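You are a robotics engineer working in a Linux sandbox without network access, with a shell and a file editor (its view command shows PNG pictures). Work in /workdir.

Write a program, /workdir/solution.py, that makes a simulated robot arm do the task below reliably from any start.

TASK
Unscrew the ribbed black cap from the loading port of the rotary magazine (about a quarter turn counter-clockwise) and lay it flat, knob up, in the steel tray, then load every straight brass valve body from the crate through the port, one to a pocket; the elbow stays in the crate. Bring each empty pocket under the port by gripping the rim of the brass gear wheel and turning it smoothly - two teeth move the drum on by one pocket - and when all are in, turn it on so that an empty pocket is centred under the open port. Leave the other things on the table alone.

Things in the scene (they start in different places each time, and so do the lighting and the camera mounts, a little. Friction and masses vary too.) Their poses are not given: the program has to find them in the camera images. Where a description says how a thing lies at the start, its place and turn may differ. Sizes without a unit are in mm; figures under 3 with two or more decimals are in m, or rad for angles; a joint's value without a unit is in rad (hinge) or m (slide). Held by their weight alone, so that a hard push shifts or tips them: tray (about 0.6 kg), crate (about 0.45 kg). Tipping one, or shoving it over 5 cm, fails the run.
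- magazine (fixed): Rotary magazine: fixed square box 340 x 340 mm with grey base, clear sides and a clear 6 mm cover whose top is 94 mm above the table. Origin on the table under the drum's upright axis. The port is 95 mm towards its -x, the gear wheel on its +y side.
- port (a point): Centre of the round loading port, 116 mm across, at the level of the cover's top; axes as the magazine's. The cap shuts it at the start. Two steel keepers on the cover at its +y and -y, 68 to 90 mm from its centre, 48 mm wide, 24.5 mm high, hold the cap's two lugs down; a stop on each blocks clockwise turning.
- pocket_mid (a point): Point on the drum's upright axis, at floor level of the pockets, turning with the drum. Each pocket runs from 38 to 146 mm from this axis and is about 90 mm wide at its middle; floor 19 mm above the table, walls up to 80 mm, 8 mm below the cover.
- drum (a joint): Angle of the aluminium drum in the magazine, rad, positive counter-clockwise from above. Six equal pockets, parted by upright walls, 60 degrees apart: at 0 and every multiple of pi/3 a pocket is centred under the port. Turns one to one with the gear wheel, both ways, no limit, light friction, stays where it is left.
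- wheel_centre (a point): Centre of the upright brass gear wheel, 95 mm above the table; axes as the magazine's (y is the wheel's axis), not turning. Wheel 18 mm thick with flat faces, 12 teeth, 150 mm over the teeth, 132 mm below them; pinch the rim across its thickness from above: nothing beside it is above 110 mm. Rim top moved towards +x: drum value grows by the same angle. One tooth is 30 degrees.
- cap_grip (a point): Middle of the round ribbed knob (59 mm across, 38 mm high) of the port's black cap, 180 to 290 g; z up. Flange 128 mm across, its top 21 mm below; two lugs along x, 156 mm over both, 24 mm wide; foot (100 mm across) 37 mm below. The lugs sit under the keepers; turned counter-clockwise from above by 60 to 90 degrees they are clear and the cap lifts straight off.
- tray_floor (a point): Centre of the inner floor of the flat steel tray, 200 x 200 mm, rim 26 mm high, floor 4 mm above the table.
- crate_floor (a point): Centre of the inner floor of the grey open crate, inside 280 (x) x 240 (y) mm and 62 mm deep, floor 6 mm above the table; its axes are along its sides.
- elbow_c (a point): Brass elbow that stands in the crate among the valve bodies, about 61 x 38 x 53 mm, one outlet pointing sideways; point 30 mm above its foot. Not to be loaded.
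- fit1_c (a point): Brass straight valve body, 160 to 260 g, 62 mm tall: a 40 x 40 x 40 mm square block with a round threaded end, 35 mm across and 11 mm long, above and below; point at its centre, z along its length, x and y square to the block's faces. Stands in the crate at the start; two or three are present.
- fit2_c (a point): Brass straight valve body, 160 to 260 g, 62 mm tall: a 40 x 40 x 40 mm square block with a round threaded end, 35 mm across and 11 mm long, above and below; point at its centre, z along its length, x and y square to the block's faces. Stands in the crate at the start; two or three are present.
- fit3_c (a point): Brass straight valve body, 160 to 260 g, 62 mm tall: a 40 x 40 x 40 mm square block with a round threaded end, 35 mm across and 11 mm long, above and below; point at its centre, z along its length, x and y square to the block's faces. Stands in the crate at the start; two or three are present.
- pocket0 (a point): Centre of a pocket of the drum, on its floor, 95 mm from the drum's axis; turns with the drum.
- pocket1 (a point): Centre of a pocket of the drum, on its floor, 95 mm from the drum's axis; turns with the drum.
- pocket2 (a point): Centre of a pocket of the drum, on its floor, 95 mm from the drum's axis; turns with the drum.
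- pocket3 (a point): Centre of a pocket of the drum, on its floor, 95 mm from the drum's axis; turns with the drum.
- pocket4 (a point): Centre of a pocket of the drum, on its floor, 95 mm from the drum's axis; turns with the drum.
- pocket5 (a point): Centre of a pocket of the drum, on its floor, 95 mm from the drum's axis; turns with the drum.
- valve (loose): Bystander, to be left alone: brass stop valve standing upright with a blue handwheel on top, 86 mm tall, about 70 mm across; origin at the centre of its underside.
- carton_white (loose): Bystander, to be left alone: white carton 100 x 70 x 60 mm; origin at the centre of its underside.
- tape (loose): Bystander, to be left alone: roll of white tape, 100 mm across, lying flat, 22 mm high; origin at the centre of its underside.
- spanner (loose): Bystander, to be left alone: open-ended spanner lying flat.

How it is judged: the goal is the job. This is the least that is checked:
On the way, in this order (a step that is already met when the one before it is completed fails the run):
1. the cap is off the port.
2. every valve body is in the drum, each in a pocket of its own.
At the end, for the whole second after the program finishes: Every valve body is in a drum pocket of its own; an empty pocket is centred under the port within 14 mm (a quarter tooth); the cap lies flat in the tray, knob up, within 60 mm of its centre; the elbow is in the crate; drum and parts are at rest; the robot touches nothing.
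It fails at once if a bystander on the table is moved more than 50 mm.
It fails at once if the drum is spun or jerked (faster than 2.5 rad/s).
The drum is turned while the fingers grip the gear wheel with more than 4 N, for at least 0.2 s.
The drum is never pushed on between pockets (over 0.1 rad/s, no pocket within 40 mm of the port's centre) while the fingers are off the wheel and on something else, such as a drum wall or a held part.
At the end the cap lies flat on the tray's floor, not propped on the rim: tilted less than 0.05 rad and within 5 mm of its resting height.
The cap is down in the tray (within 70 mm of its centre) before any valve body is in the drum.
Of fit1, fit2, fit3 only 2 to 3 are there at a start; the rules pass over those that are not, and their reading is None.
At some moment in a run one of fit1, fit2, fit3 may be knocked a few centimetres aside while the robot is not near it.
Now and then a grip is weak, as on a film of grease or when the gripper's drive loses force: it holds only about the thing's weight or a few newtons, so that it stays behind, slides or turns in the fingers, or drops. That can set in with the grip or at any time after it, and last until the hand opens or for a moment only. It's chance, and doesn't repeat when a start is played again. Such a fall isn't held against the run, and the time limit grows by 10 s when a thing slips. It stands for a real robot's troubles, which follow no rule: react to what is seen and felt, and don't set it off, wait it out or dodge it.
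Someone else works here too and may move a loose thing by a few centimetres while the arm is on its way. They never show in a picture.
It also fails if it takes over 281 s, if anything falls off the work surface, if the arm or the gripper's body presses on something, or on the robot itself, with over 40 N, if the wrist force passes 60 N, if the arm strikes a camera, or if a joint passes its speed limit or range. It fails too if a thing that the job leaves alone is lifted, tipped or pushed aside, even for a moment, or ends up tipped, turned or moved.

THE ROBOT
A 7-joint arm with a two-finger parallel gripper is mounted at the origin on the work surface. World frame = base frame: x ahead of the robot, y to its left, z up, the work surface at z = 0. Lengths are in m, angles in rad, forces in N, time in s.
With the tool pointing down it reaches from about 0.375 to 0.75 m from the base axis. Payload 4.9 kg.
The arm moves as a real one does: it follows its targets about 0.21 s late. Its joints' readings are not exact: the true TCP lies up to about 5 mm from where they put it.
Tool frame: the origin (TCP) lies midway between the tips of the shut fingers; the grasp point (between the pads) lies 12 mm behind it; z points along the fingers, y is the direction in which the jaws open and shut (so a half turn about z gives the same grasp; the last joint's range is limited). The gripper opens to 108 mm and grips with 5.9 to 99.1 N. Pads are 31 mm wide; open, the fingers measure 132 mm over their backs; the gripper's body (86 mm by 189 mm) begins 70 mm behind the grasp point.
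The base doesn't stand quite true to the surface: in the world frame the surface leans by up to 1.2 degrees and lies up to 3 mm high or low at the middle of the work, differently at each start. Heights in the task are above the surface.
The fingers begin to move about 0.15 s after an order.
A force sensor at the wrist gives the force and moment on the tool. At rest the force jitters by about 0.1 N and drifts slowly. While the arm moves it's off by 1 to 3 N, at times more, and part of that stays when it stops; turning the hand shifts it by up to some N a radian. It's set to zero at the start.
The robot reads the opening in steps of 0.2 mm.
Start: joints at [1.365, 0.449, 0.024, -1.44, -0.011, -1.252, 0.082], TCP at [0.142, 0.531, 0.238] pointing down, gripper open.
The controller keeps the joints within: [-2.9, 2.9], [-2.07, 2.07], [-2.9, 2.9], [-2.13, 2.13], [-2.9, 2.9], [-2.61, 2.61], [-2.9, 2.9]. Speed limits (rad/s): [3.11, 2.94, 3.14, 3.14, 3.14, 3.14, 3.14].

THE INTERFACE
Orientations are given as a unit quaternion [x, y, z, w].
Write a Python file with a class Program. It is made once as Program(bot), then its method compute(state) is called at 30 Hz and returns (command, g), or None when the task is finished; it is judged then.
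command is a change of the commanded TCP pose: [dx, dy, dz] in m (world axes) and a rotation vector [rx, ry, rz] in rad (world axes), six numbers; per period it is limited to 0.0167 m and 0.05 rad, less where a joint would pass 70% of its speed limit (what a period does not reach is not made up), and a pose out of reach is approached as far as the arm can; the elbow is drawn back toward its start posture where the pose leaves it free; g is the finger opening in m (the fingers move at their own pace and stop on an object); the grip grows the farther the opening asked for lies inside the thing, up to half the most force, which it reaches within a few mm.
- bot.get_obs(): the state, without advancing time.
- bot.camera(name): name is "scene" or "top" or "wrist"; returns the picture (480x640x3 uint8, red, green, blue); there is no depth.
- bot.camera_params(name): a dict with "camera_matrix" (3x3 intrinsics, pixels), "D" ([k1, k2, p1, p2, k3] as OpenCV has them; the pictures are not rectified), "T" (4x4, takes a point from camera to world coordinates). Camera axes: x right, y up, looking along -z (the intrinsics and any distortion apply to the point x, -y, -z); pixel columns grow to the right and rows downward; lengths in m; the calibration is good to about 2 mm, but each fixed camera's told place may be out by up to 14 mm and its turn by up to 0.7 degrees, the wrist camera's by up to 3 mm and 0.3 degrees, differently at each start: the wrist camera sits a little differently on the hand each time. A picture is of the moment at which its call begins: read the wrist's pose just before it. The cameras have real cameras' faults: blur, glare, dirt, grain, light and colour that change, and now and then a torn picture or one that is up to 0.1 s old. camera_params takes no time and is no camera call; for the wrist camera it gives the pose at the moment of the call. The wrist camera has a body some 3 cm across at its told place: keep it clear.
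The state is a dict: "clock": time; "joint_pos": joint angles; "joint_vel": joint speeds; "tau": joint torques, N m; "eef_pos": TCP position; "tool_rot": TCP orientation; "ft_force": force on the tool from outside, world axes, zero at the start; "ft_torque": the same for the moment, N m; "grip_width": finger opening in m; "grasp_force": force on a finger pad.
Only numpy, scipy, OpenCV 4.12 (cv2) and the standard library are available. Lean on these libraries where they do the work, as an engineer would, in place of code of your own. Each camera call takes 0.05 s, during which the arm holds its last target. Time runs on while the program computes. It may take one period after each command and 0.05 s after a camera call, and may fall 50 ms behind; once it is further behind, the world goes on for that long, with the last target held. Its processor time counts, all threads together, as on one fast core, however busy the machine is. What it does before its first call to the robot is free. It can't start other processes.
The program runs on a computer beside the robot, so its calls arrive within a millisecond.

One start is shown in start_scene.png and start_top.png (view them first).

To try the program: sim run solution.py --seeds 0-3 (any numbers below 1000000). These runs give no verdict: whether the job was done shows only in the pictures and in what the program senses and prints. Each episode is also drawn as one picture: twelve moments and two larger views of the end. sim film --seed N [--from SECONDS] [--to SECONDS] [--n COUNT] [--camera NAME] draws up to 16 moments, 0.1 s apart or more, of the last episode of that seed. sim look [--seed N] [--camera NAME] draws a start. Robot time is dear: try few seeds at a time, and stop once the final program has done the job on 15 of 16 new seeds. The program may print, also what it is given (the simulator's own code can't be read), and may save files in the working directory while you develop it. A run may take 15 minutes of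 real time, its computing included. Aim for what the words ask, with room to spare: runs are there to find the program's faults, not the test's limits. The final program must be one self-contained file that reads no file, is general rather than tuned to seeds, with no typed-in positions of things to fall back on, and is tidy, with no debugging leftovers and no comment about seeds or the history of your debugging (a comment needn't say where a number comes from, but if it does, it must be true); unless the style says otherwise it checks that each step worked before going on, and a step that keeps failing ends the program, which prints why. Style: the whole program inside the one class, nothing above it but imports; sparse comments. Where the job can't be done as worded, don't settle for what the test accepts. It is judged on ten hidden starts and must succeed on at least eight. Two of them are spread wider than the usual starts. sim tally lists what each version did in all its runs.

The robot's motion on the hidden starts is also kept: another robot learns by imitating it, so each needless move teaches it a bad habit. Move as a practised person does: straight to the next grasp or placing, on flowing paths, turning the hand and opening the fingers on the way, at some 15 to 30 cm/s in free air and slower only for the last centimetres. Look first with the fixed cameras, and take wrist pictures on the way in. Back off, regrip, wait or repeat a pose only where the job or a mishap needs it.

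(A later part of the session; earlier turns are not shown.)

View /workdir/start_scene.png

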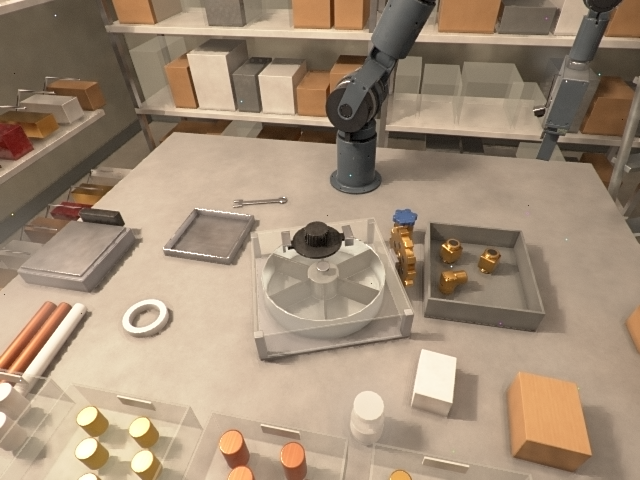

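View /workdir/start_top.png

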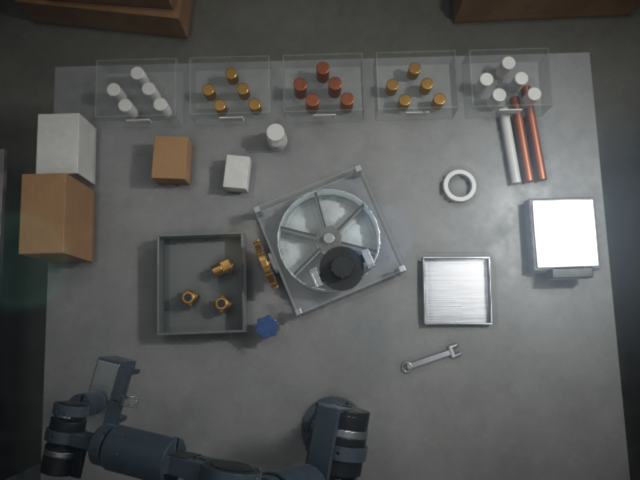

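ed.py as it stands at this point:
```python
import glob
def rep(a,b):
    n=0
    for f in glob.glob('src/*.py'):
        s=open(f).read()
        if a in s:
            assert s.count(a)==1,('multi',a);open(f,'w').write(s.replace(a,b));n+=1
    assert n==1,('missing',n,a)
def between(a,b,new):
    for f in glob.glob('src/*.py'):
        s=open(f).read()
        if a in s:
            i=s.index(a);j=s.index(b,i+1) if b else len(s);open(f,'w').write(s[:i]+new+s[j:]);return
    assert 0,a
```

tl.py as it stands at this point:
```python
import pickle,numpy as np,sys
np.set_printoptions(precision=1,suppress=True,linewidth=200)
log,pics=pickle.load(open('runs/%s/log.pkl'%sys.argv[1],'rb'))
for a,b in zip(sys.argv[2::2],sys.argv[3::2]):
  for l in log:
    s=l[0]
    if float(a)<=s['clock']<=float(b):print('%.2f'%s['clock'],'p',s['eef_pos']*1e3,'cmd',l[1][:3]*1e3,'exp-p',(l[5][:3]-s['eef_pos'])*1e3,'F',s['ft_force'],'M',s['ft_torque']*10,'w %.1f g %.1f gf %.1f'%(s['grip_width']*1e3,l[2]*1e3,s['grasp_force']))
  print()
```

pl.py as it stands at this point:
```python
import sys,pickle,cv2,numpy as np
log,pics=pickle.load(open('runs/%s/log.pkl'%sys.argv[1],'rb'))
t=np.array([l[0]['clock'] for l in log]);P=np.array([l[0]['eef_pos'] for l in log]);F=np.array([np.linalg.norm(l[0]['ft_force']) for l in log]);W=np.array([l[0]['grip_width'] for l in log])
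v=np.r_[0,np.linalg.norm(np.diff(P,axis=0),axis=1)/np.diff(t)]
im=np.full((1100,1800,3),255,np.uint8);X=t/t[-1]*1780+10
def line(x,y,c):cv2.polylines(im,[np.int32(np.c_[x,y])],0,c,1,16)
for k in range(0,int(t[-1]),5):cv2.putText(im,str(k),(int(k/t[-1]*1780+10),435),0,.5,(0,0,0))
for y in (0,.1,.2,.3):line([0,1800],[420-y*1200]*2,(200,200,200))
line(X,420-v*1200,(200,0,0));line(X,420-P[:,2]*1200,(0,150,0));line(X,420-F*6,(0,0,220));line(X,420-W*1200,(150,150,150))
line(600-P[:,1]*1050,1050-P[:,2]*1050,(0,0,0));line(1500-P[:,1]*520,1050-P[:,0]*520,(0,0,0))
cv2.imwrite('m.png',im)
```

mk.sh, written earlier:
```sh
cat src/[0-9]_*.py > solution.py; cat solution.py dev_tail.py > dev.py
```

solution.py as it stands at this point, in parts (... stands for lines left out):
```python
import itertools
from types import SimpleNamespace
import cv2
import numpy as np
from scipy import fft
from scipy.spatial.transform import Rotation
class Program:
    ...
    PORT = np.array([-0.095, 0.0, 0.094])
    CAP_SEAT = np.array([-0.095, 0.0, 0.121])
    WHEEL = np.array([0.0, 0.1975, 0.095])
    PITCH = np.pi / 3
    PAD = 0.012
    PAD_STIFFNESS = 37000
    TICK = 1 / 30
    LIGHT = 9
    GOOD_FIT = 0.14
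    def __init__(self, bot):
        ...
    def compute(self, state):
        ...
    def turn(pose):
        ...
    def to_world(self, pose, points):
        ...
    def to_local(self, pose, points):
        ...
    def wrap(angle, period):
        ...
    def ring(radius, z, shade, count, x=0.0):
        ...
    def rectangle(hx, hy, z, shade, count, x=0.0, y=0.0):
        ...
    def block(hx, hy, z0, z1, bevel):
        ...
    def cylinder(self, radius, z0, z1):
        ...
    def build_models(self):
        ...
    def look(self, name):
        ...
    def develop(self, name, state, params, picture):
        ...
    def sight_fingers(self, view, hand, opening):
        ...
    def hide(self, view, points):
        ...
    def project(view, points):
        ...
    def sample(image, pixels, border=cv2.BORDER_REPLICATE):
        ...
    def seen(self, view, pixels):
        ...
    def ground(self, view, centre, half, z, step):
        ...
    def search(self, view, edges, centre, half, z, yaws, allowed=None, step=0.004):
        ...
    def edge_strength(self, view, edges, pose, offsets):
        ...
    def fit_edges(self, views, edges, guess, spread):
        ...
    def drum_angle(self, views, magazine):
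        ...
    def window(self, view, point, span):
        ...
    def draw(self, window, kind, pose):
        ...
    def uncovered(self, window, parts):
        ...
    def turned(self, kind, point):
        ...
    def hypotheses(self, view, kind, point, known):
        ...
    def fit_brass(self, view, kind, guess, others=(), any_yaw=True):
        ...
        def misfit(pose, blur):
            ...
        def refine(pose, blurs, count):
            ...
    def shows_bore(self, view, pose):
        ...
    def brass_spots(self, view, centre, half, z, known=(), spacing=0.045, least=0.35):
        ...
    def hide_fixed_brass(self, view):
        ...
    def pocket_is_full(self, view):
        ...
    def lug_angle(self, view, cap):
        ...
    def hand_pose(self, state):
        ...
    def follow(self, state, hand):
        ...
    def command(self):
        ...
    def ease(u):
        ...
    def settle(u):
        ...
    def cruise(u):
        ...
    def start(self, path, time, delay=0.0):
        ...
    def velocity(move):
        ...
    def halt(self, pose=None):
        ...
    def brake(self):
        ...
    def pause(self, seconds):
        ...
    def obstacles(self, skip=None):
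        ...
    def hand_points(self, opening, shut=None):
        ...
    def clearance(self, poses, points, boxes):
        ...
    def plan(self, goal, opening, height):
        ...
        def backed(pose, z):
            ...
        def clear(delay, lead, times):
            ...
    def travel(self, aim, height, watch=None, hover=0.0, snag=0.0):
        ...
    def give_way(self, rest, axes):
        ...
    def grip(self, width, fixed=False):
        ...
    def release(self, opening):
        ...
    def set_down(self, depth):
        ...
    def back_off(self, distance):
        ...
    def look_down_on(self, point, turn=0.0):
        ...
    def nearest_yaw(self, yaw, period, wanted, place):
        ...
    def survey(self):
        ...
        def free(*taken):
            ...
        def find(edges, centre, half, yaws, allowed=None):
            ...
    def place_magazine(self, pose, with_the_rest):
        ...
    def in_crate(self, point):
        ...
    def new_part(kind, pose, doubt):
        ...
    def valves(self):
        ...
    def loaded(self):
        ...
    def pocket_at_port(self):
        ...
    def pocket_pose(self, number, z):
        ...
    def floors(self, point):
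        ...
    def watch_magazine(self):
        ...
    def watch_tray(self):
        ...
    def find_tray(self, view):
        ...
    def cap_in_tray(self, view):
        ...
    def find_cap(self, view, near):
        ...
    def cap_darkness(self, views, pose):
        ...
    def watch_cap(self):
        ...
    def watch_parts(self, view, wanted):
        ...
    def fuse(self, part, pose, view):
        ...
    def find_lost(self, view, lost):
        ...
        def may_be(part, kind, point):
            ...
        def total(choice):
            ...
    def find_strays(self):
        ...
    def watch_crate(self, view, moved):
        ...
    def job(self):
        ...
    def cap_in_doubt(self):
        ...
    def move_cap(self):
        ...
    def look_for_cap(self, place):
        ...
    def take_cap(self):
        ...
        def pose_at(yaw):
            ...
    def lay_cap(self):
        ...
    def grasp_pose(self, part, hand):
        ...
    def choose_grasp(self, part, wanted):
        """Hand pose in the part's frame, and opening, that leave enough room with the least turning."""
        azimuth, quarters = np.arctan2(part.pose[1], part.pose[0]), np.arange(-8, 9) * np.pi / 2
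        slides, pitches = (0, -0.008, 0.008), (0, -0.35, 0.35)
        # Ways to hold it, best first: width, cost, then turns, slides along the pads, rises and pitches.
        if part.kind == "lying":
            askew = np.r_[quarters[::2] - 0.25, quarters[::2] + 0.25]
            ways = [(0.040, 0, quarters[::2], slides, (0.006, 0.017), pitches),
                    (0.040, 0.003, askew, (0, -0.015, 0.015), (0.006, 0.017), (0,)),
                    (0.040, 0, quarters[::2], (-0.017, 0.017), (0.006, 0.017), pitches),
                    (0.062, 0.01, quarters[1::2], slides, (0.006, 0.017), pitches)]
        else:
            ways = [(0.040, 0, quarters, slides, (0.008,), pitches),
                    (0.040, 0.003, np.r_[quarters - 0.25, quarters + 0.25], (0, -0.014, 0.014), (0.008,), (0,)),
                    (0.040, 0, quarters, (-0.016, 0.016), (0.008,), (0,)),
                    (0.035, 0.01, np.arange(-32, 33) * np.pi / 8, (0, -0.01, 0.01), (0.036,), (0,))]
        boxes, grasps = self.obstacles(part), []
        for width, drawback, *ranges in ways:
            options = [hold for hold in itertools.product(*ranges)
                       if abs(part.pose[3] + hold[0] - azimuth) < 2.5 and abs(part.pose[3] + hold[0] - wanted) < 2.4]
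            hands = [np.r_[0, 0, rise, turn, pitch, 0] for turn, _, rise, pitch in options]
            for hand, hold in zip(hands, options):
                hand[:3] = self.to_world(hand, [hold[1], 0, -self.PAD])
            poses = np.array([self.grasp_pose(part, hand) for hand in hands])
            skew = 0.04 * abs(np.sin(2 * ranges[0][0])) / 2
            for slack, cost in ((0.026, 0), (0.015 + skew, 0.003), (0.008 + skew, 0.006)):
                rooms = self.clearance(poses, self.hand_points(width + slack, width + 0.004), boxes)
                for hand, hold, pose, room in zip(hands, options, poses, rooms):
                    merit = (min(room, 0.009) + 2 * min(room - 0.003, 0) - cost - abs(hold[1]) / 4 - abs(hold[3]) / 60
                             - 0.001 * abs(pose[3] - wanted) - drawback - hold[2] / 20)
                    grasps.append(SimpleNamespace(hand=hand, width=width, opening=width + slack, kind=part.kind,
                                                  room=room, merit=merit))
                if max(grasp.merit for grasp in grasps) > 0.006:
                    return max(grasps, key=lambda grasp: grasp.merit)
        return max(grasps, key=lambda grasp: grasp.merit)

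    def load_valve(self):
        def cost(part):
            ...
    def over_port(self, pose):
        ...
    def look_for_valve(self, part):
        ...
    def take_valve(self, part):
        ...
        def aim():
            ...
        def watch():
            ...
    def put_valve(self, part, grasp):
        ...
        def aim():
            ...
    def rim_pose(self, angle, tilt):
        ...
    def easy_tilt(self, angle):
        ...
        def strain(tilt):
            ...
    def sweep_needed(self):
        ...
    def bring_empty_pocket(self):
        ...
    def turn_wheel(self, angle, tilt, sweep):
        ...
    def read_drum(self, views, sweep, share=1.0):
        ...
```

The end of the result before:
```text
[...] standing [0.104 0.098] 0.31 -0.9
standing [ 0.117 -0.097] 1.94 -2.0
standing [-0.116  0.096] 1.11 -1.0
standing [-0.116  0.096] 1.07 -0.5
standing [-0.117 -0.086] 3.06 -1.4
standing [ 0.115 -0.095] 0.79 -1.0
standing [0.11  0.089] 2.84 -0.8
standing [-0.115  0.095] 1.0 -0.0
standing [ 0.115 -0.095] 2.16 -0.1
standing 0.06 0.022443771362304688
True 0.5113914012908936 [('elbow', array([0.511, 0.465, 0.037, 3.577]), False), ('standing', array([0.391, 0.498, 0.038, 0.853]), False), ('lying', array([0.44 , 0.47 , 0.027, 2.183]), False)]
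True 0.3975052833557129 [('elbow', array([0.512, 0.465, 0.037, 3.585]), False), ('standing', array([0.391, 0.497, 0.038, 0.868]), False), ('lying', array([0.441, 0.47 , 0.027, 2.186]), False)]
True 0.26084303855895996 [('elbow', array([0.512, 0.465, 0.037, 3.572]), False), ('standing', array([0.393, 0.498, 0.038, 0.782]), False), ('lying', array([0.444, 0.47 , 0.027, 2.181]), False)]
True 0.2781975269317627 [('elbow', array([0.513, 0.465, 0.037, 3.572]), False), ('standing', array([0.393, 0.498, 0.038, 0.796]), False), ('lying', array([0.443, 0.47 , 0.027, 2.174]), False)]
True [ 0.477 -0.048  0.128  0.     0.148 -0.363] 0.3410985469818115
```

```bash
cd /workdir && python3 - <<'E'
from ed import *
rep(''' - drawback - hold[2] / 20)''',''' - drawback - hold[2] / 20 - 0.05 * (room < 0.001))''')
E
sh mk.sh; python3 t7.py | tail -32 | cut -c1-250
```

```text
       [0., 0., 0.],
       [0., 0., 0.]]), fallen=False, propped=False, tries=1)]
standing (array([0.538, 0.408, 0.037, 1.406, 0.   , 0.   ]), 0.21473067905829424, 1.0)
lying (array([0.537, 0.407, 0.037, 2.636, 0.   , 0.   ]), 0.17359517609663674, 0.9994726181030273)
namespace(hand=array([-0.017, -0.   , -0.006, -3.142,  0.   ,  0.   ]), width=0.04, opening=np.float64(0.04800000000000002), kind='lying', room=np.float32(0.0010840488), merit=np.float64(-0.014348446223276206)) 0.02617621421813965
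lying [ 0.105 -0.087] 0.75 0.5
lying [ 0.108 -0.097] 2.91 -1.3
lying [0.106 0.092] 2.71 -1.0
lying [0.106 0.091] 0.47 -0.9
lying [ 0.096 -0.097] 0.21 -1.1
lying [ 0.115 -0.088] 1.28 -0.4
lying [-0.104  0.088] 2.97 -0.4
lying [-0.108  0.089] 0.23 -2.1
lying [ 0.111 -0.086] 2.06 -0.6
lying [ 0.106 -0.088] 1.33 -0.8
lying [ 0.112 -0.091] 1.52 -1.4
lying [-0.094  0.092] 0.08 -1.0
lying [0.114 0.087] 1.24 -1.7
lying 0.07333333333333333 0.03605341911315918
standing [ 0.115 -0.093] 0.83 -2.1
standing [ 0.117 -0.097] 1.94 -2.0
standing [-0.116  0.096] 1.11 -1.0
standing [-0.116  0.096] 1.07 -0.5
standing [-0.117 -0.086] 3.06 -1.4
standing [ 0.115 -0.095] 0.79 -1.0
standing [0.11  0.089] 2.84 -0.8
standing [-0.115  0.095] 1.0 -0.0
standing [ 0.115 -0.095] 2.16 -0.1
standing [-0.118  0.098] 2.85 -1.2
standing [-0.116  0.098] 2.81 -1.8
standing [0.109 0.096] 1.08 -1.8
standing 0.04 0.028205156326293945
```

```bash
cd /workdir && mkdir -p old && mv runs/96275 old/upturned && mv runs/45041 old/wall && sim run dev.py --seeds 100-103 2>&1 | tail -30; . ./mkf.sh; show; cat ends.py; python3 ends.py
```

View /workdir/m.png

```text
seed 100: ran (50.01 s, 0.26 s of it while the program computed)
  peaks (forces smoothed over 0.04 s; joint_speed as a share of its limit): {'wrist_N': 22.4, 'joint_speed': 0.61}; upsets: ['fit3 knocked at 8.1 s']
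  printed:
    id 60549 t 48.6 filled {0, 1} drum 118.5
seed 101: ran (59.03 s, 0.12 s of it while the program computed)
  peaks (forces smoothed over 0.04 s; joint_speed as a share of its limit): {'wrist_N': 20.76, 'joint_speed': 0.61}; upsets: ['fit1 knocked at 30.4 s']
  printed:
    id 40578 t 57.6 filled {0, 1, 2} drum 177.0
seed 102: ran (48.79 s, 0.14 s of it while the program computed)
  peaks (forces smoothed over 0.04 s; joint_speed as a share of its limit): {'wrist_N': 24.45, 'joint_speed': 0.62}; upsets: ['tray was moved 26 mm at 8.0 s', 'fit3 knocked at 10.8 s']
  printed:
    id 69012 t 47.3 filled {0, 1} drum 119.0
seed 103: ran (45.88 s, 0.12 s of it while the program computed)
  peaks (forces smoothed over 0.04 s; joint_speed as a share of its limit): {'wrist_N': 25.58, 'joint_speed': 0.59}; upsets: ['fit3 knocked at 24.2 s']
  printed:
    id 62375 t 44.4 filled {0, 1} drum 119.5
seed 100 drawn, picture: /workdir/pics/film_43_100.png
seed 101 drawn, picture: /workdir/pics/film_43_101.png
seed 102 drawn, picture: /workdir/pics/film_43_102.png
seed 103 drawn, picture: /workdir/pics/film_43_103.png
4 run
runs/40578
  6.78 take_cap True 6.4s hand [ 0.532 -0.018  0.113  1.321 -0.   ] w 58.4 gf 50 Fmax 9 drum -30.1
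 10.20 lay_cap True 3.4s hand [ 0.551 -0.399  0.033  0.513 -0.001] w 61.7 gf 0 Fmax 11 drum -30.1
 16.17 turn_wheel [0.256 0.25 ] 1.4s hand [0.637 0.181 0.138 0.004 0.247] w 18.0 gf 22 Fmax 10 drum 0.5
 19.75 take_valve grasp [ 0.     0.    -0.004  0.     0.   ] open 66 room 14.8 3.3s hand [ 0.509  0.365  0.033  0.666 -0.   ] w 39.9 gf 49 Fmax 3 drum 0.5
 23.15 put_valve True 3.4s hand [ 0.532 -0.019  0.048  1.587 -0.   ] w 43.1 gf 0 Fmax 25 drum 0.5
 28.88 turn_wheel [0.519 0.25 ] 2.2s hand [0.649 0.181 0.134 0.024 0.264] w 18.3 gf 22 Fmax 18 drum 59.0
 34.08 take_valve grasp [-0.    -0.008 -0.004  1.571  0.   ] open 66 room 8.8 4.9s hand [0.355 0.352 0.034 1.972 0.011] w 39.9 gf 49 Fmax 4 drum 59.0
 37.52 put_valve True 3.4s hand [ 0.532 -0.023  0.052  1.578  0.015] w 43.1 gf 0 Fmax 15 drum 59.0
 43.28 turn_wheel [0.532 0.25 ] 2.2s hand [0.649 0.181 0.134 0.025 0.265] w 18.3 gf 23 Fmax 16 drum 117.0
 46.87 take_valve grasp [ 0.016  0.    -0.004  0.     0.   ] open 66 room 7.0 3.3s hand [0.348 0.436 0.034 0.699 0.011] w 39.8 gf 49 Fmax 3 drum 117.0
 50.60 put_valve True 3.7s hand [ 0.532 -0.008  0.053  1.543  0.014] w 42.9 gf 0 Fmax 25 drum 117.0
 56.37 turn_wheel [0.55 0.25] 2.3s hand [0.65  0.181 0.134 0.028 0.265] w 18.4 gf 19 Fmax 18 drum 177.0
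runs/60549
  7.12 take_cap True 6.6s hand [ 0.492 -0.09   0.112  1.304 -0.001] w 58.4 gf 49 Fmax 5 drum -19.4
 10.78 lay_cap True 3.7s hand [ 0.514 -0.477  0.03   0.798 -0.   ] w 61.5 gf 0 Fmax 21 drum -19.4
 16.46 turn_wheel [0.169 0.175] 1.2s hand [ 0.599  0.108  0.14  -0.021  0.169] w 18.0 gf 23 Fmax 12 drum -0.5
 19.49 take_valve grasp [ 0.     0.    -0.004  0.     0.   ] open 66 room 32.8 2.7s hand [ 0.61   0.275  0.032  0.171 -0.001] w 39.8 gf 50 Fmax 6 drum -0.5
 23.23 put_valve True 3.7s hand [ 0.491 -0.088  0.046  1.542 -0.   ] w 42.8 gf 0 Fmax 26 drum -0.5
 29.73 turn_wheel [0.528 0.425] 2.2s hand [ 0.611  0.108  0.135 -0.005  0.439] w 18.1 gf 23 Fmax 21 drum 59.0
 34.59 take_valve None 4.6s hand [0.535 0.375 0.034 1.876 0.011] w 45.6 gf 46 Fmax 7 drum 59.0
 34.99 look_for_valve None 0.2s hand [0.535 0.375 0.033 1.876 0.011] w 58.4 gf 0 Fmax 1 drum 59.0
 37.01 take_valve grasp [-0.    -0.008 -0.004  1.571  0.   ] open 66 room 13.2 2.0s hand [0.538 0.366 0.033 2.092 0.011] w 39.9 gf 49 Fmax 3 drum 59.0
 40.98 put_valve True 4.0s hand [ 0.49  -0.093  0.045  1.544  0.016] w 42.8 gf 0 Fmax 13 drum 59.0
 47.31 turn_wheel [0.532 0.425] 2.2s hand [ 0.611  0.108  0.135 -0.003  0.44 ] w 18.1 gf 19 Fmax 20 drum 118.5
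runs/62375
  6.78 take_cap True 6.4s hand [ 0.434 -0.077  0.111  1.435 -0.001] w 58.4 gf 50 Fmax 6 drum 18.4
 10.20 lay_cap True 3.4s hand [ 0.524 -0.401  0.029  0.873 -0.001] w 61.7 gf 0 Fmax 13 drum 18.4
 15.72 turn_wheel [-0.162 -0.15 ] 1.2s hand [ 0.5    0.131  0.143  0.109 -0.148] w 18.1 gf 18 Fmax 10 drum 1.0
 19.27 take_valve grasp [ 0.     0.    -0.004  1.571  0.   ] open 66 room 24.6 3.2s hand [ 0.37   0.267  0.032  1.764 -0.001] w 39.9 gf 49 Fmax 7 drum 1.0
 23.00 put_valve True 3.7s hand [ 0.435 -0.078  0.044  1.699 -0.001] w 42.9 gf 0 Fmax 25 drum 1.0
 29.43 turn_wheel [0.512 0.5  ] 2.2s hand [0.527 0.134 0.132 0.124 0.51 ] w 18.0 gf 23 Fmax 18 drum 59.5
 32.98 take_valve grasp [ 0.     0.    -0.004  0.     0.   ] open 66 room 15.4 3.2s hand [0.388 0.402 0.032 0.985 0.004] w 39.9 gf 49 Fmax 3 drum 59.5
 37.08 put_valve True 4.1s hand [ 0.435 -0.079  0.043  1.692  0.005] w 42.9 gf 0 Fmax 28 drum 59.8
 43.18 turn_wheel [0.525 0.525] 2.2s hand [0.527 0.134 0.133 0.128 0.539] w 18.1 gf 20 Fmax 18 drum 119.5
runs/69012
  6.41 take_cap True 6.0s hand [ 0.464  0.032  0.113  1.091 -0.   ] w 58.4 gf 49 Fmax 6 drum -21.2
 10.19 lay_cap True 3.8s hand [ 0.409 -0.322  0.026  1.09   0.   ] w 61.5 gf 0 Fmax 20 drum -21.2
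 15.81 turn_wheel [0.185 0.175] 1.2s hand [ 0.608  0.201  0.141 -0.234  0.174] w 18.1 gf 20 Fmax 23 drum 0.5
 19.07 take_valve grasp [ 0.     0.    -0.004 -1.571  0.   ] open 66 room 23.8 3.0s hand [ 0.596  0.404  0.035 -0.302 -0.001] w 40.4 gf 48 Fmax 4 drum 0.5
 23.34 put_valve True 4.3s hand [ 0.463  0.033  0.034 -1.795 -0.   ] w 43.2 gf 0 Fmax 9 drum 0.5
 29.32 turn_wheel [0.519 0.35 ] 2.2s hand [ 0.623  0.198  0.133 -0.23   0.355] w 18.1 gf 19 Fmax 25 drum 59.0
 33.19 take_valve grasp [ 0.     0.    -0.004  0.     0.   ] open 66 room 25.8 3.6s hand [ 0.46   0.466  0.034  0.963 -0.   ] w 39.8 gf 50 Fmax 3 drum 59.0
 33.92 travel slipped 0.7s hand [ 0.461  0.442  0.109  0.985 -0.004] w 28.1 gf 0 Fmax 3 drum 59.0
 34.09 put_valve False 0.9s hand [ 0.462  0.429  0.131  0.993 -0.006] w 28.0 gf 0 Fmax 3 drum 59.0
 34.49 look_for_valve None 0.2s hand [0.459 0.424 0.134 0.998 0.002] w 40.7 gf 0 Fmax 1 drum 59.0
 36.21 take_valve grasp [ 0.     0.    -0.004  0.     0.   ] open 66 room 27.0 1.7s hand [ 0.464  0.465  0.035  0.977 -0.   ] w 39.8 gf 50 Fmax 5 drum 59.0
 40.17 put_valve True 4.0s hand [ 0.464  0.035  0.041  1.323 -0.   ] w 42.9 gf 0 Fmax 28 drum 59.0
 46.12 turn_wheel [0.532 0.35 ] 2.2s hand [ 0.623  0.197  0.133 -0.218  0.366] w 18.1 gf 21 Fmax 20 drum 119.0
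import os,sys
from rp import *
ims=[]
for r in sys.argv[1:] or sorted(os.listdir('runs')):
    if not os.path.exists('runs/%s/log.pkl'%r):continue
    R=Rp(r);n=len(R.pics);row=[]
    for k,(w,h) in((n-1,(400,180)),(n-2,(520,180))):
        v=R.view(k);u=R.P.project(v,R.P.magazine[:3]+[-.05*(k==n-1),0,.05]);im=cv2.getRectSubPix(R.im(k),(w,h),(float(u[0]),float(u[1]))).astype(float)
        row.append(np.uint8(np.clip(im/np.median(im)*120,0,255)))
    im=cv2.resize(np.hstack(row),None,fx=2,fy=2,interpolation=2);cv2.putText(im,r,(5,25),0,.9,(0,255,255),2);ims.append(im)
cv2.imwrite('m.png',np.vstack(ims))
```

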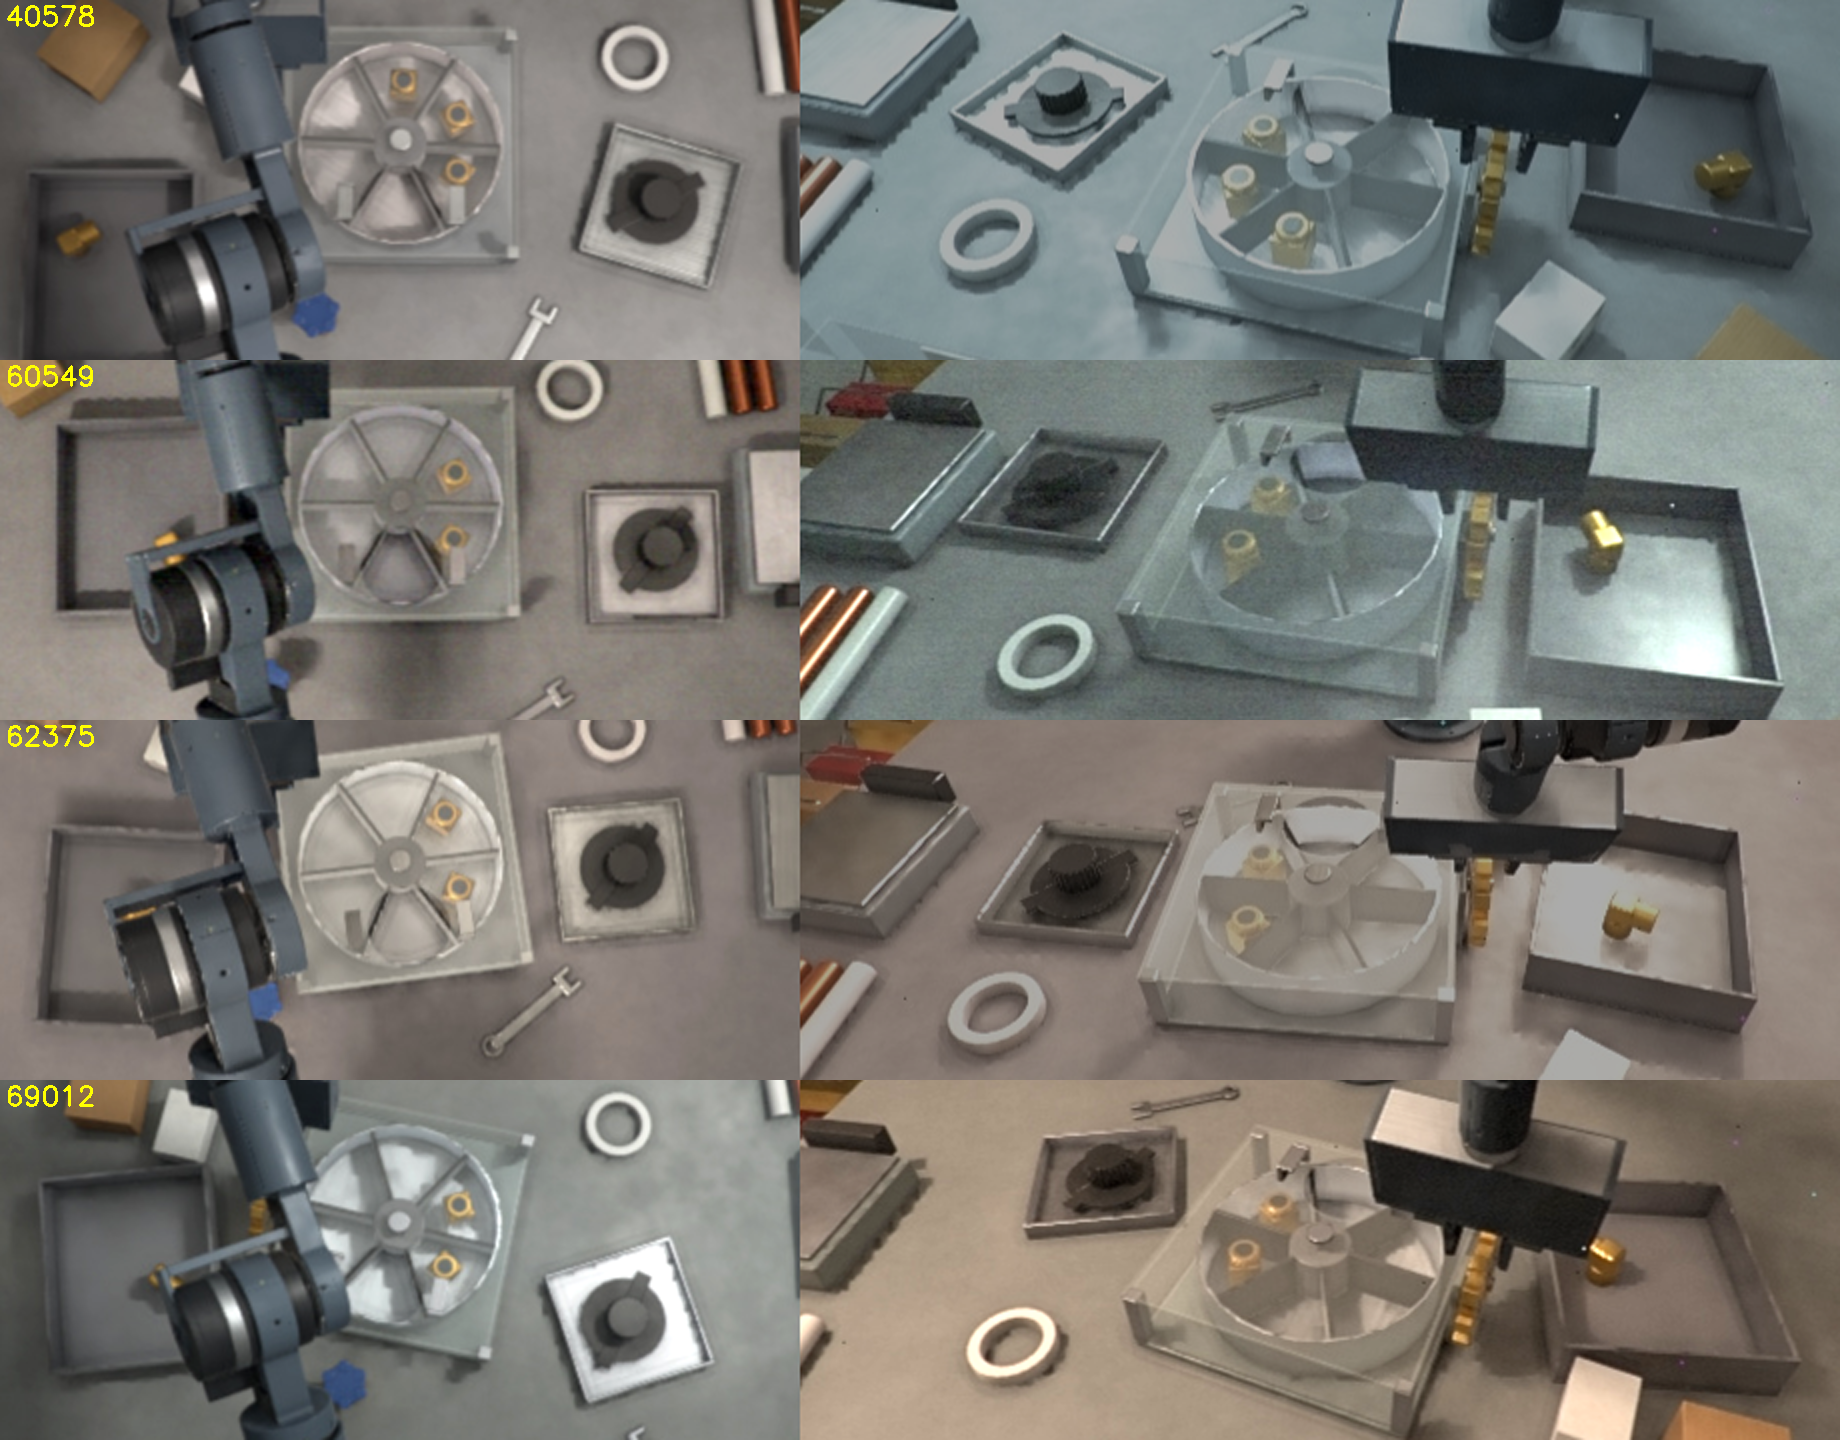

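```bash
cd /workdir && awk '$1>29.7 && $1<37.1' runs/60549/log.txt | cut -c1-170; echo; awk '$1>28.8 && $1<34.1' runs/40578/log.txt | cut -c1-170; python3 tl.py 69012 32.9 33.8
```

```text
 29.73      . drum_angle 43   -0.017453292519942987
 29.73      . pocket_is_full 43   False
 29.73      . pocket_is_full 43   False
 29.73 turn_wheel [0.528 0.425] 2.2s hand [ 0.611  0.108  0.135 -0.005  0.439] shift [-0.5  1.1 -1.6] w 18.1 gf 23 Fmax 21 drum 59.0
 30.02 release None 0.3s hand [ 0.612  0.107  0.135 -0.005  0.439] shift [-0.5  1.1 -1.6] w 21.0 gf 0 Fmax 12 drum 59.0
 30.02      . choose_grasp 43   grasp [ 0.     0.    -0.004 -1.821  0.   ] open 66 room 8.5
 30.02      . choose_grasp 43   grasp [ 0.     0.    -0.004  1.321  0.   ] open 66 room 8.5
 30.02      . watch_parts 44   False
 30.31      . watch_parts 45   False
 30.59      . watch_parts 46   False
 30.88      . watch_parts 47   False
 31.16      . fit_brass 48  elbow (array([0.518, 0.249, 0.037, 0.24 , 0.   , 0.   ]), 0.158, 1.0)
 31.16      . fit_brass 48  standing (array([0.537, 0.376, 0.037, 0.626, 0.   , 0.   ]), 0.019, 1.0)
 31.16      . fit_brass 48  elbow (array([0.533, 0.255, 0.036, 3.484, 0.   , 0.   ]), 0.041, 1.0)
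 31.16      . find_lost 48   1
 31.16      . fit_edges 48   (array([0.584, 0.294, 0.   , 0.013, 0.   , 0.   ]), 0.625)
 31.16      . watch_parts 48   False
 31.44      . fit_brass 49  elbow (array([0.533, 0.256, 0.036, 3.513, 0.   , 0.   ]), 0.024, 1.0)
 31.44      . fit_brass 49  standing (array([0.536, 0.377, 0.037, 0.591, 0.   , 0.   ]), -0.0, 1.0)
 31.44      . fit_edges 49   (array([0.584, 0.297, 0.   , 0.021, 0.   , 0.   ]), 0.561)
 31.44      . watch_parts 49   False
 31.73      . fit_brass 50  elbow (array([0.534, 0.257, 0.036, 3.452, 0.   , 0.   ]), 0.012, 0.977)
 31.73      . fit_brass 50  standing (array([0.536, 0.378, 0.037, 0.608, 0.   , 0.   ]), 0.004, 1.0)
 31.73      . fit_edges 50   (array([0.584, 0.298, 0.   , 0.016, 0.   , 0.   ]), 0.646)
 31.73      . watch_parts 50   False
 32.01      . fit_brass 51  elbow (array([0.533, 0.258, 0.036, 3.551, 0.   , 0.   ]), 0.014, 0.62)
 32.01      . fit_brass 51  standing (array([0.537, 0.378, 0.037, 0.558, 0.   , 0.   ]), 0.032, 1.0)
 32.01      . fit_edges 51   (array([0.583, 0.297, 0.   , 0.002, 0.   , 0.   ]), 0.562)
 32.01      . watch_parts 51   False
 32.29      . fit_brass 52  elbow (array([0.533, 0.257, 0.036, 3.526, 0.   , 0.   ]), 1.0, 0.0)
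 32.29      . fit_brass 52  standing (array([0.537, 0.377, 0.037, 0.527, 0.   , 0.   ]), 0.015, 1.0)
 32.29      . fit_edges 52   (array([0.582, 0.298, 0.   , 0.007, 0.   , 0.   ]), 0.368)
 32.29      . watch_parts 52   False
 32.58      . fit_brass 53  elbow (array([0.533, 0.257, 0.036, 3.526, 0.   , 0.   ]), 1.0, 0.0)
 32.58      . fit_brass 53  standing (array([0.536, 0.376, 0.037, 0.549, 0.   , 0.   ]), -0.007, 1.0)
 32.58      . fit_edges 53   (array([0.582, 0.298, 0.   , 0.005, 0.   , 0.   ]), 0.274)
 32.58      . watch_parts 53   True
 33.39 travel arrived 3.4s hand [0.535 0.375 0.038 1.876 0.011] shift [-0.7 -0.3  0.1] w 66.0 gf 0 Fmax 4 drum 59.0
 34.59 grip True 1.2s hand [0.535 0.375 0.034 1.876 0.011] shift [-0.8 -0.3  0.1] w 45.6 gf 46 Fmax 7 drum 59.0
 34.59 take_valve None 4.6s hand [0.535 0.375 0.034 1.876 0.011] shift [-0.8 -0.3  0.1] w 45.6 gf 46 Fmax 7 drum 59.0
 34.79 release None 0.2s hand [0.535 0.375 0.034 1.876 0.011] shift [-0.8 -0.3  0.1] w 48.5 gf 0 Fmax 7 drum 59.0
 34.99      . fit_brass 55  standing (array([0.535, 0.375, 0.037, 0.518, 0.   , 0.   ]), 0.008, 0.69)
 34.99      . find_lost 55   1
 34.99      . fit_edges 55   (array([0.581, 0.296, 0.   , 0.007, 0.   , 0.   ]), 0.128)
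 34.99      . watch_parts 55   True
 34.99 look_for_valve None 0.2s hand [0.535 0.375 0.033 1.876 0.011] shift [-0.8 -0.3  0.1] w 58.4 gf 0 Fmax 1 drum 59.0
 34.99      . choose_grasp 55   grasp [-0.    -0.008 -0.004  1.571  0.   ] open 66 room 13.2
 34.99      . choose_grasp 55   grasp [-0.    -0.008 -0.004  1.571  0.   ] open 66 room 13.2
 34.99      . fit_brass 56  standing (array([0.535, 0.375, 0.037, 0.512, 0.   , 0.   ]), 0.007, 0.67)
 34.99      . fit_edges 56   (array([0.581, 0.296, 0.   , 0.006, 0.   , 0.   ]), 0.127)
 34.99      . watch_parts 56   True
 36.54 travel arrived 1.5s hand [0.538 0.366 0.037 2.092 0.011] shift [-0.1 -0.  -0.1] w 66.0 gf 0 Fmax 3 drum 59.0
 37.01 grip True 0.5s hand [0.538 0.366 0.033 2.092 0.011] shift [-0.1 -0.  -0.1] w 39.9 gf 49 Fmax 2 drum 59.0
 37.01 take_valve grasp [-0.    -0.008 -0.004  1.571  0.   ] open 66 room 13.2 2.0s hand [0.538 0.366 0.033 2.092 0.011] shift [-0.1 -0.  -0.1] w 39.9 gf 49 Fmax 3 drum 5

 28.88      . drum_angle 45   -0.017453292519942987
 28.88      . pocket_is_full 45   False
 28.88      . pocket_is_full 45   False
 28.88 turn_wheel [0.519 0.25 ] 2.2s hand [0.649 0.181 0.134 0.024 0.264] shift [ 0.  -0.8 -2.2] w 18.3 gf 22 Fmax 18 drum 59.0
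 29.18 release None 0.3s hand [0.65  0.18  0.134 0.024 0.264] shift [ 0.  -0.8 -2.2] w 21.1 gf 0 Fmax 11 drum 59.0
 29.18      . choose_grasp 45   grasp [ 0.     0.    -0.004  0.     0.   ] open 66 room 24.1
 29.18      . choose_grasp 45   grasp [ 0.     0.    -0.004  0.     0.   ] open 66 room 21.6
 29.18      . choose_grasp 45   grasp [ 0.     0.    -0.004  0.     0.   ] open 66 room 21.6
 30.02      . watch_parts 46   False
 30.30      . fit_brass 47  elbow (array([0.482, 0.461, 0.037, 5.273, 0.   , 0.   ]), 0.027, 1.0)
 30.30      . watch_parts 47   False
 30.58      . fit_brass 48  elbow (array([0.48 , 0.464, 0.037, 5.242, 0.   , 0.   ]), 0.026, 1.0)
 30.58      . fit_brass 48  standing (array([0.356, 0.427, 0.038, 0.841, 0.   , 0.   ]), 0.028, 0.758)
 30.58      . fit_brass 48  standing (array([0.36 , 0.355, 0.038, 0.223, 0.   , 0.   ]), 0.013, 0.38)
 30.58      . fit_brass 48  standing (array([0.355, 0.428, 0.038, 0.888, 0.   , 0.   ]), 0.029, 0.753)
 30.58      . find_lost 48   1
 30.58      . watch_parts 48   False
 30.58      . choose_grasp 48   grasp [ 0.     0.    -0.004  0.25   0.   ] open 66 room 9.7
 30.87      . fit_brass 49  elbow (array([0.477, 0.467, 0.037, 5.228, 0.   , 0.   ]), 0.038, 1.0)
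 30.87      . fit_brass 49  standing (array([0.339, 0.424, 0.038, 0.573, 0.   , 0.   ]), 0.024, 1.0)
 30.87      . fit_brass 49  standing (array([0.358, 0.361, 0.038, 0.26 , 0.   , 0.   ]), 0.022, 0.295)
 30.87      . watch_parts 49   False
 30.87      . choose_grasp 49   grasp [-0.    -0.008 -0.004  1.571  0.   ] open 66 room 8.8
 31.15      . fit_brass 50  elbow (array([0.474, 0.468, 0.037, 5.253, 0.   , 0.   ]), 0.039, 1.0)
 31.15      . fit_brass 50  standing (array([0.337, 0.426, 0.038, 0.724, 0.   , 0.   ]), 0.037, 1.0)
 31.15      . fit_brass 50  standing (array([0.353, 0.361, 0.038, 0.37 , 0.   , 0.   ]), -0.013, 0.795)
 31.15      . fit_edges 50   (array([0.447, 0.407, 0.001, 0.055, 0.   , 0.   ]), 0.25)
 31.15      . watch_parts 50   False
 31.43      . fit_brass 51  elbow (array([0.474, 0.469, 0.036, 5.272, 0.   , 0.   ]), 0.039, 1.0)
 31.43      . fit_brass 51  standing (array([0.337, 0.427, 0.038, 0.714, 0.   , 0.   ]), 0.013, 1.0)
 31.43      . fit_brass 51  standing (array([0.353, 0.361, 0.038, 0.4  , 0.   , 0.   ]), -0.011, 0.923)
 31.43      . fit_edges 51   (array([0.445, 0.408, 0.001, 0.053, 0.   , 0.   ]), 0.221)
 31.43      . watch_parts 51   True
 33.62 travel arrived 4.4s hand [0.355 0.351 0.037 1.971 0.011] shift [-0.2 -0.5 -0.1] w 66.0 gf 0 Fmax 3 drum 59.0
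 34.08 grip True 0.5s hand [0.355 0.352 0.034 1.972 0.011] shift [-0.2 -0.5 -0.1] w 39.9 gf 49 Fmax 4 drum 59.0
 34.08 take_valve grasp [-0.    -0.008 -0.004  1.571  0.   ] open 66 room 8.8 4.9s hand [0.355 0.352 0.034 1.972 0.011] shift [-0.2 -0.5 -0.1] w 39.9 gf 49 Fmax 4 drum 59
32.92 p [459.2 465.7  34.8] cmd [459.9 465.9  34.4] exp-p [ 0.7  0.2 -0. ] F [-0.   0.6 -0.2] M [-0.  -0.1  0.1] w 63.1 g 28.0 gf 0.0
32.96 p [459.3 465.8  34.7] cmd [459.9 465.9  34.4] exp-p [ 0.6  0.1 -0. ] F [-0.2  0.6  0. ] M [-0.1 -0.1 -0.1] w 59.8 g 28.0 gf 0.0
32.99 p [459.4 465.9  34.7] cmd [459.9 465.9  34.4] exp-p [ 0.5  0.  -0.1] F [-0.1  0.5  0.1] M [ 0.1 -0.1 -0. ] w 55.8 g 28.0 gf 0.0
33.02 p [459.4 465.9  34.6] cmd [459.9 465.9  34.4] exp-p [ 0.4 -0.  -0.1] F [-0.2  0.2  0.1] M [-0.1 -0.1 -0. ] w 51.7 g 28.0 gf 0.0
33.06 p [459.5 466.   34.6] cmd [459.9 465.9  34.4] exp-p [ 0.4 -0.  -0.1] F [-0.1  0.1  0.1] M [-0.1 -0.1  0.1] w 47.4 g 28.0 gf 0.0
33.09 p [459.5 466.   34.5] cmd [459.9 465.9  34.4] exp-p [ 0.4 -0.1 -0.1] F [ 0.   0.4 -0. ] M [-0.  -0.1  0. ] w 43.1 g 28.0 gf 0.0
33.12 p [459.5 466.   34.5] cmd [459.9 465.9  34.4] exp-p [ 0.4 -0.1 -0. ] F [-0.  -0.   1.5] M [-0.1  0.3 -0. ] w 39.8 g 28.0 gf 49.5
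33.16 p [459.5 466.   34.5] cmd [459.9 465.9  34.4] exp-p [ 0.4 -0.1 -0.1] F [-0.8 -0.3  1.3] M [-0.7  1.5  0.1] w 39.8 g 28.0 gf 49.5
33.19 p [459.5 466.   34.5] cmd [459.9 465.9  34.4] exp-p [ 0.4 -0.1 -0.1] F [-0.7 -0.2  1.6] M [-0.9  1.6  0.1] w 39.8 g 28.0 gf 49.5
33.23 p [459.5 466.   34.5] cmd [459.9 465.9  34.7] exp-p [ 0.4 -0.1 -0.1] F [-0.8 -0.2  2.2] M [-0.8  1.6  0.1] w 39.8 g 28.0 gf 49.5
33.26 p [459.5 466.   34.5] cmd [459.9 465.9  35.4] exp-p [ 0.4 -0.1 -0.1] F [-0.9 -0.3  2.5] M [-1.1  1.8  0.1] w 39.8 g 28.0 gf 49.5
33.29 p [459.5 466.   34.5] cmd [459.9 465.9  36.7] exp-p [ 0.4 -0.1 -0.1] F [-0.5 -0.2  2.5] M [-0.6  1.5  0.1] w 39.9 g 28.0 gf 37.1
33.33 p [459.5 466.1  34.5] cmd [459.9 465.9  38.7] exp-p [ 0.4 -0.1 -0. ] F [-0.1 -0.1  0.8] M [-0.3  0.7  0.1] w 39.9 g 28.0 gf 11.7
33.36 p [459.5 466.1  34.5] cmd [459.9 465.9  41.5] exp-p [ 0.4 -0.1  0. ] F [-0.3 -0.  -0.5] M [-0.4  0.3 -0. ] w 39.9 g 28.0 gf 6.6
33.39 p [459.5 466.1  34.6] cmd [459.9 465.7  45.1] exp-p [ 0.3 -0.2  0.2] F [-0.1 -0.1 -1.2] M [-0.5 -0.1  0.1] w 39.9 g 28.0 gf 5.8
33.42 p [459.5 466.1  34.9] cmd [459.9 465.3  49.5] exp-p [ 0.3 -0.2  0.4] F [-0.1  0.1 -0.8] M [-0.  -0.7 -0. ] w 39.9 g 28.0 gf 5.6
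33.46 p [459.4 466.   35.3] cmd [459.9 464.6  54.7] exp-p [ 0.4 -0.1  0.8] F [ 0.4  0.3 -0.9] M [-0.  -0.9  0. ] w 39.9 g 28.0 gf 5.5
33.49 p [459.2 465.8  36.2] cmd [459.9 463.3  60.8] exp-p [0.6 0.2 1.2] F [ 0.3  0.3 -1.1] M [-0.2 -0.7  0. ] w 39.9 g 28.0 gf 5.5
33.52 p [459.  465.5  37.8] cmd [459.9 461.5  67.5] exp-p [0.8 0.4 1.5] F [ 0.3  0.8 -1.4] M [-0.3 -0.6  0. ] w 39.9 g 28.0 gf 5.5
33.56 p [458.9 465.2  40.2] cmd [459.9 459.   74.8] exp-p [1.  0.5 1.6] F [-0.2  1.1 -1.7] M [ 0.3  0.2 -0. ] w 39.9 g 28.0 gf 5.5
33.59 p [458.8 464.9  43.4] cmd [460.  455.8  82.8] exp-p [1.1 0.5 1.6] F [-0.3  0.5 -1.3] M [ 0.7  0.5 -0.1] w 39.9 g 28.0 gf 5.5
33.62 p [458.7 464.5  47.3] cmd [460.  451.9  91.1] exp-p [1.2 0.4 1.5] F [ 0.3  0.1 -1.3] M [0.5 0.2 0. ] w 39.9 g 28.0 gf 5.5
33.66 p [458.6 463.9  52.1] cmd [460.1 447.2  99.7] exp-p [1.2 0.2 1.2] F [ 0.2  0.7 -1.5] M [ 0.9  0.4 -0. ] w 39.9 g 28.0 gf 5.5
33.69 p [458.6 462.9  57.7] cmd [460.1 441.8 108.6] exp-p [ 1.3 -0.1  1. ] F [-1.   0.6 -2.2] M [ 1.2  0.4 -0.1] w 39.9 g 28.0 gf 5.5
33.73 p [458.6 461.4  63.9] cmd [460.2 436.3 116.7] exp-p [ 1.4 -0.3  0.7] F [-0.1  0.5 -0.3] M [ 0.7  0.  -0. ] w 36.6 g 28.0 gf 0.0
33.76 p [458.7 459.5  70.8] cmd [460.2 431.9 123.4] exp-p [ 1.2 -0.6  0.3] F [-0.3  0.2 -1.6] M [1.1 0.5 0. ] w 34.3 g 28.0 gf 5.1
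33.79 p [459.2 457.   78.3] cmd [460.3 428.4 128.6] exp-p [ 0.8 -1.  -0.2] F [-0.8  0.3 -0.6] M [ 0.7 -0.1  0. ] w 31.3 g 28.0 gf 0.0
```

```bash
cd /workdir && python3 - <<'E'
from ed import *
between('''        if part.kind == "lying":
            askew''','''        boxes, grasps = self.obstacles(part), []''','''        if part.kind == "lying":
            ways = [(0.040, 0, quarters[::2], slides, (0.006, 0.017), pitches),
                    (0.040, 0.002, quarters[::2], (-0.018, 0.018), (0.006, 0.017), pitches),
                    (0.062, 0.01, quarters[1::2], (*slides, -0.016, 0.016), (0.006, 0.017), pitches)]
        else:
            ways = [(0.040, 0, quarters, slides, (0.008,), pitches),
                    (0.040, 0.002, quarters, (-0.016, 0.016), (0.008,), (0,)),
                    (0.035, 0.01, np.arange(-32, 33) * np.pi / 8, (0, -0.01, 0.01), (0.036,), (0,))]
''')
rep('''            skew = 0.04 * abs(np.sin(2 * ranges[0][0])) / 2
            for slack, cost in ((0.026, 0), (0.015 + skew, 0.003), (0.008 + skew, 0.006)):
''','''            for slack, cost in ((0.026, 0), (0.015, 0.003), (0.008, 0.006)):
''')
E
sh mk.sh; sed -i "s/Rp('96275')/Rp('..\/old\/upturned')/" t7.py; python3 t7.py | grep -E "^(lying|standing) 0|room" | cut -c1-250; python3 pl.py 40578
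```

View /workdir/m.png

```text
namespace(hand=array([ 0.   , -0.016, -0.006, -1.571,  0.   ,  0.   ]), width=0.062, opening=0.088, kind='lying', room=np.float32(0.006825361), merit=np.float64(-0.00799484292801353)) 0.024244070053100586
lying 0.06333333333333334 0.02918243408203125
standing 0.04 0.02338099479675293
```

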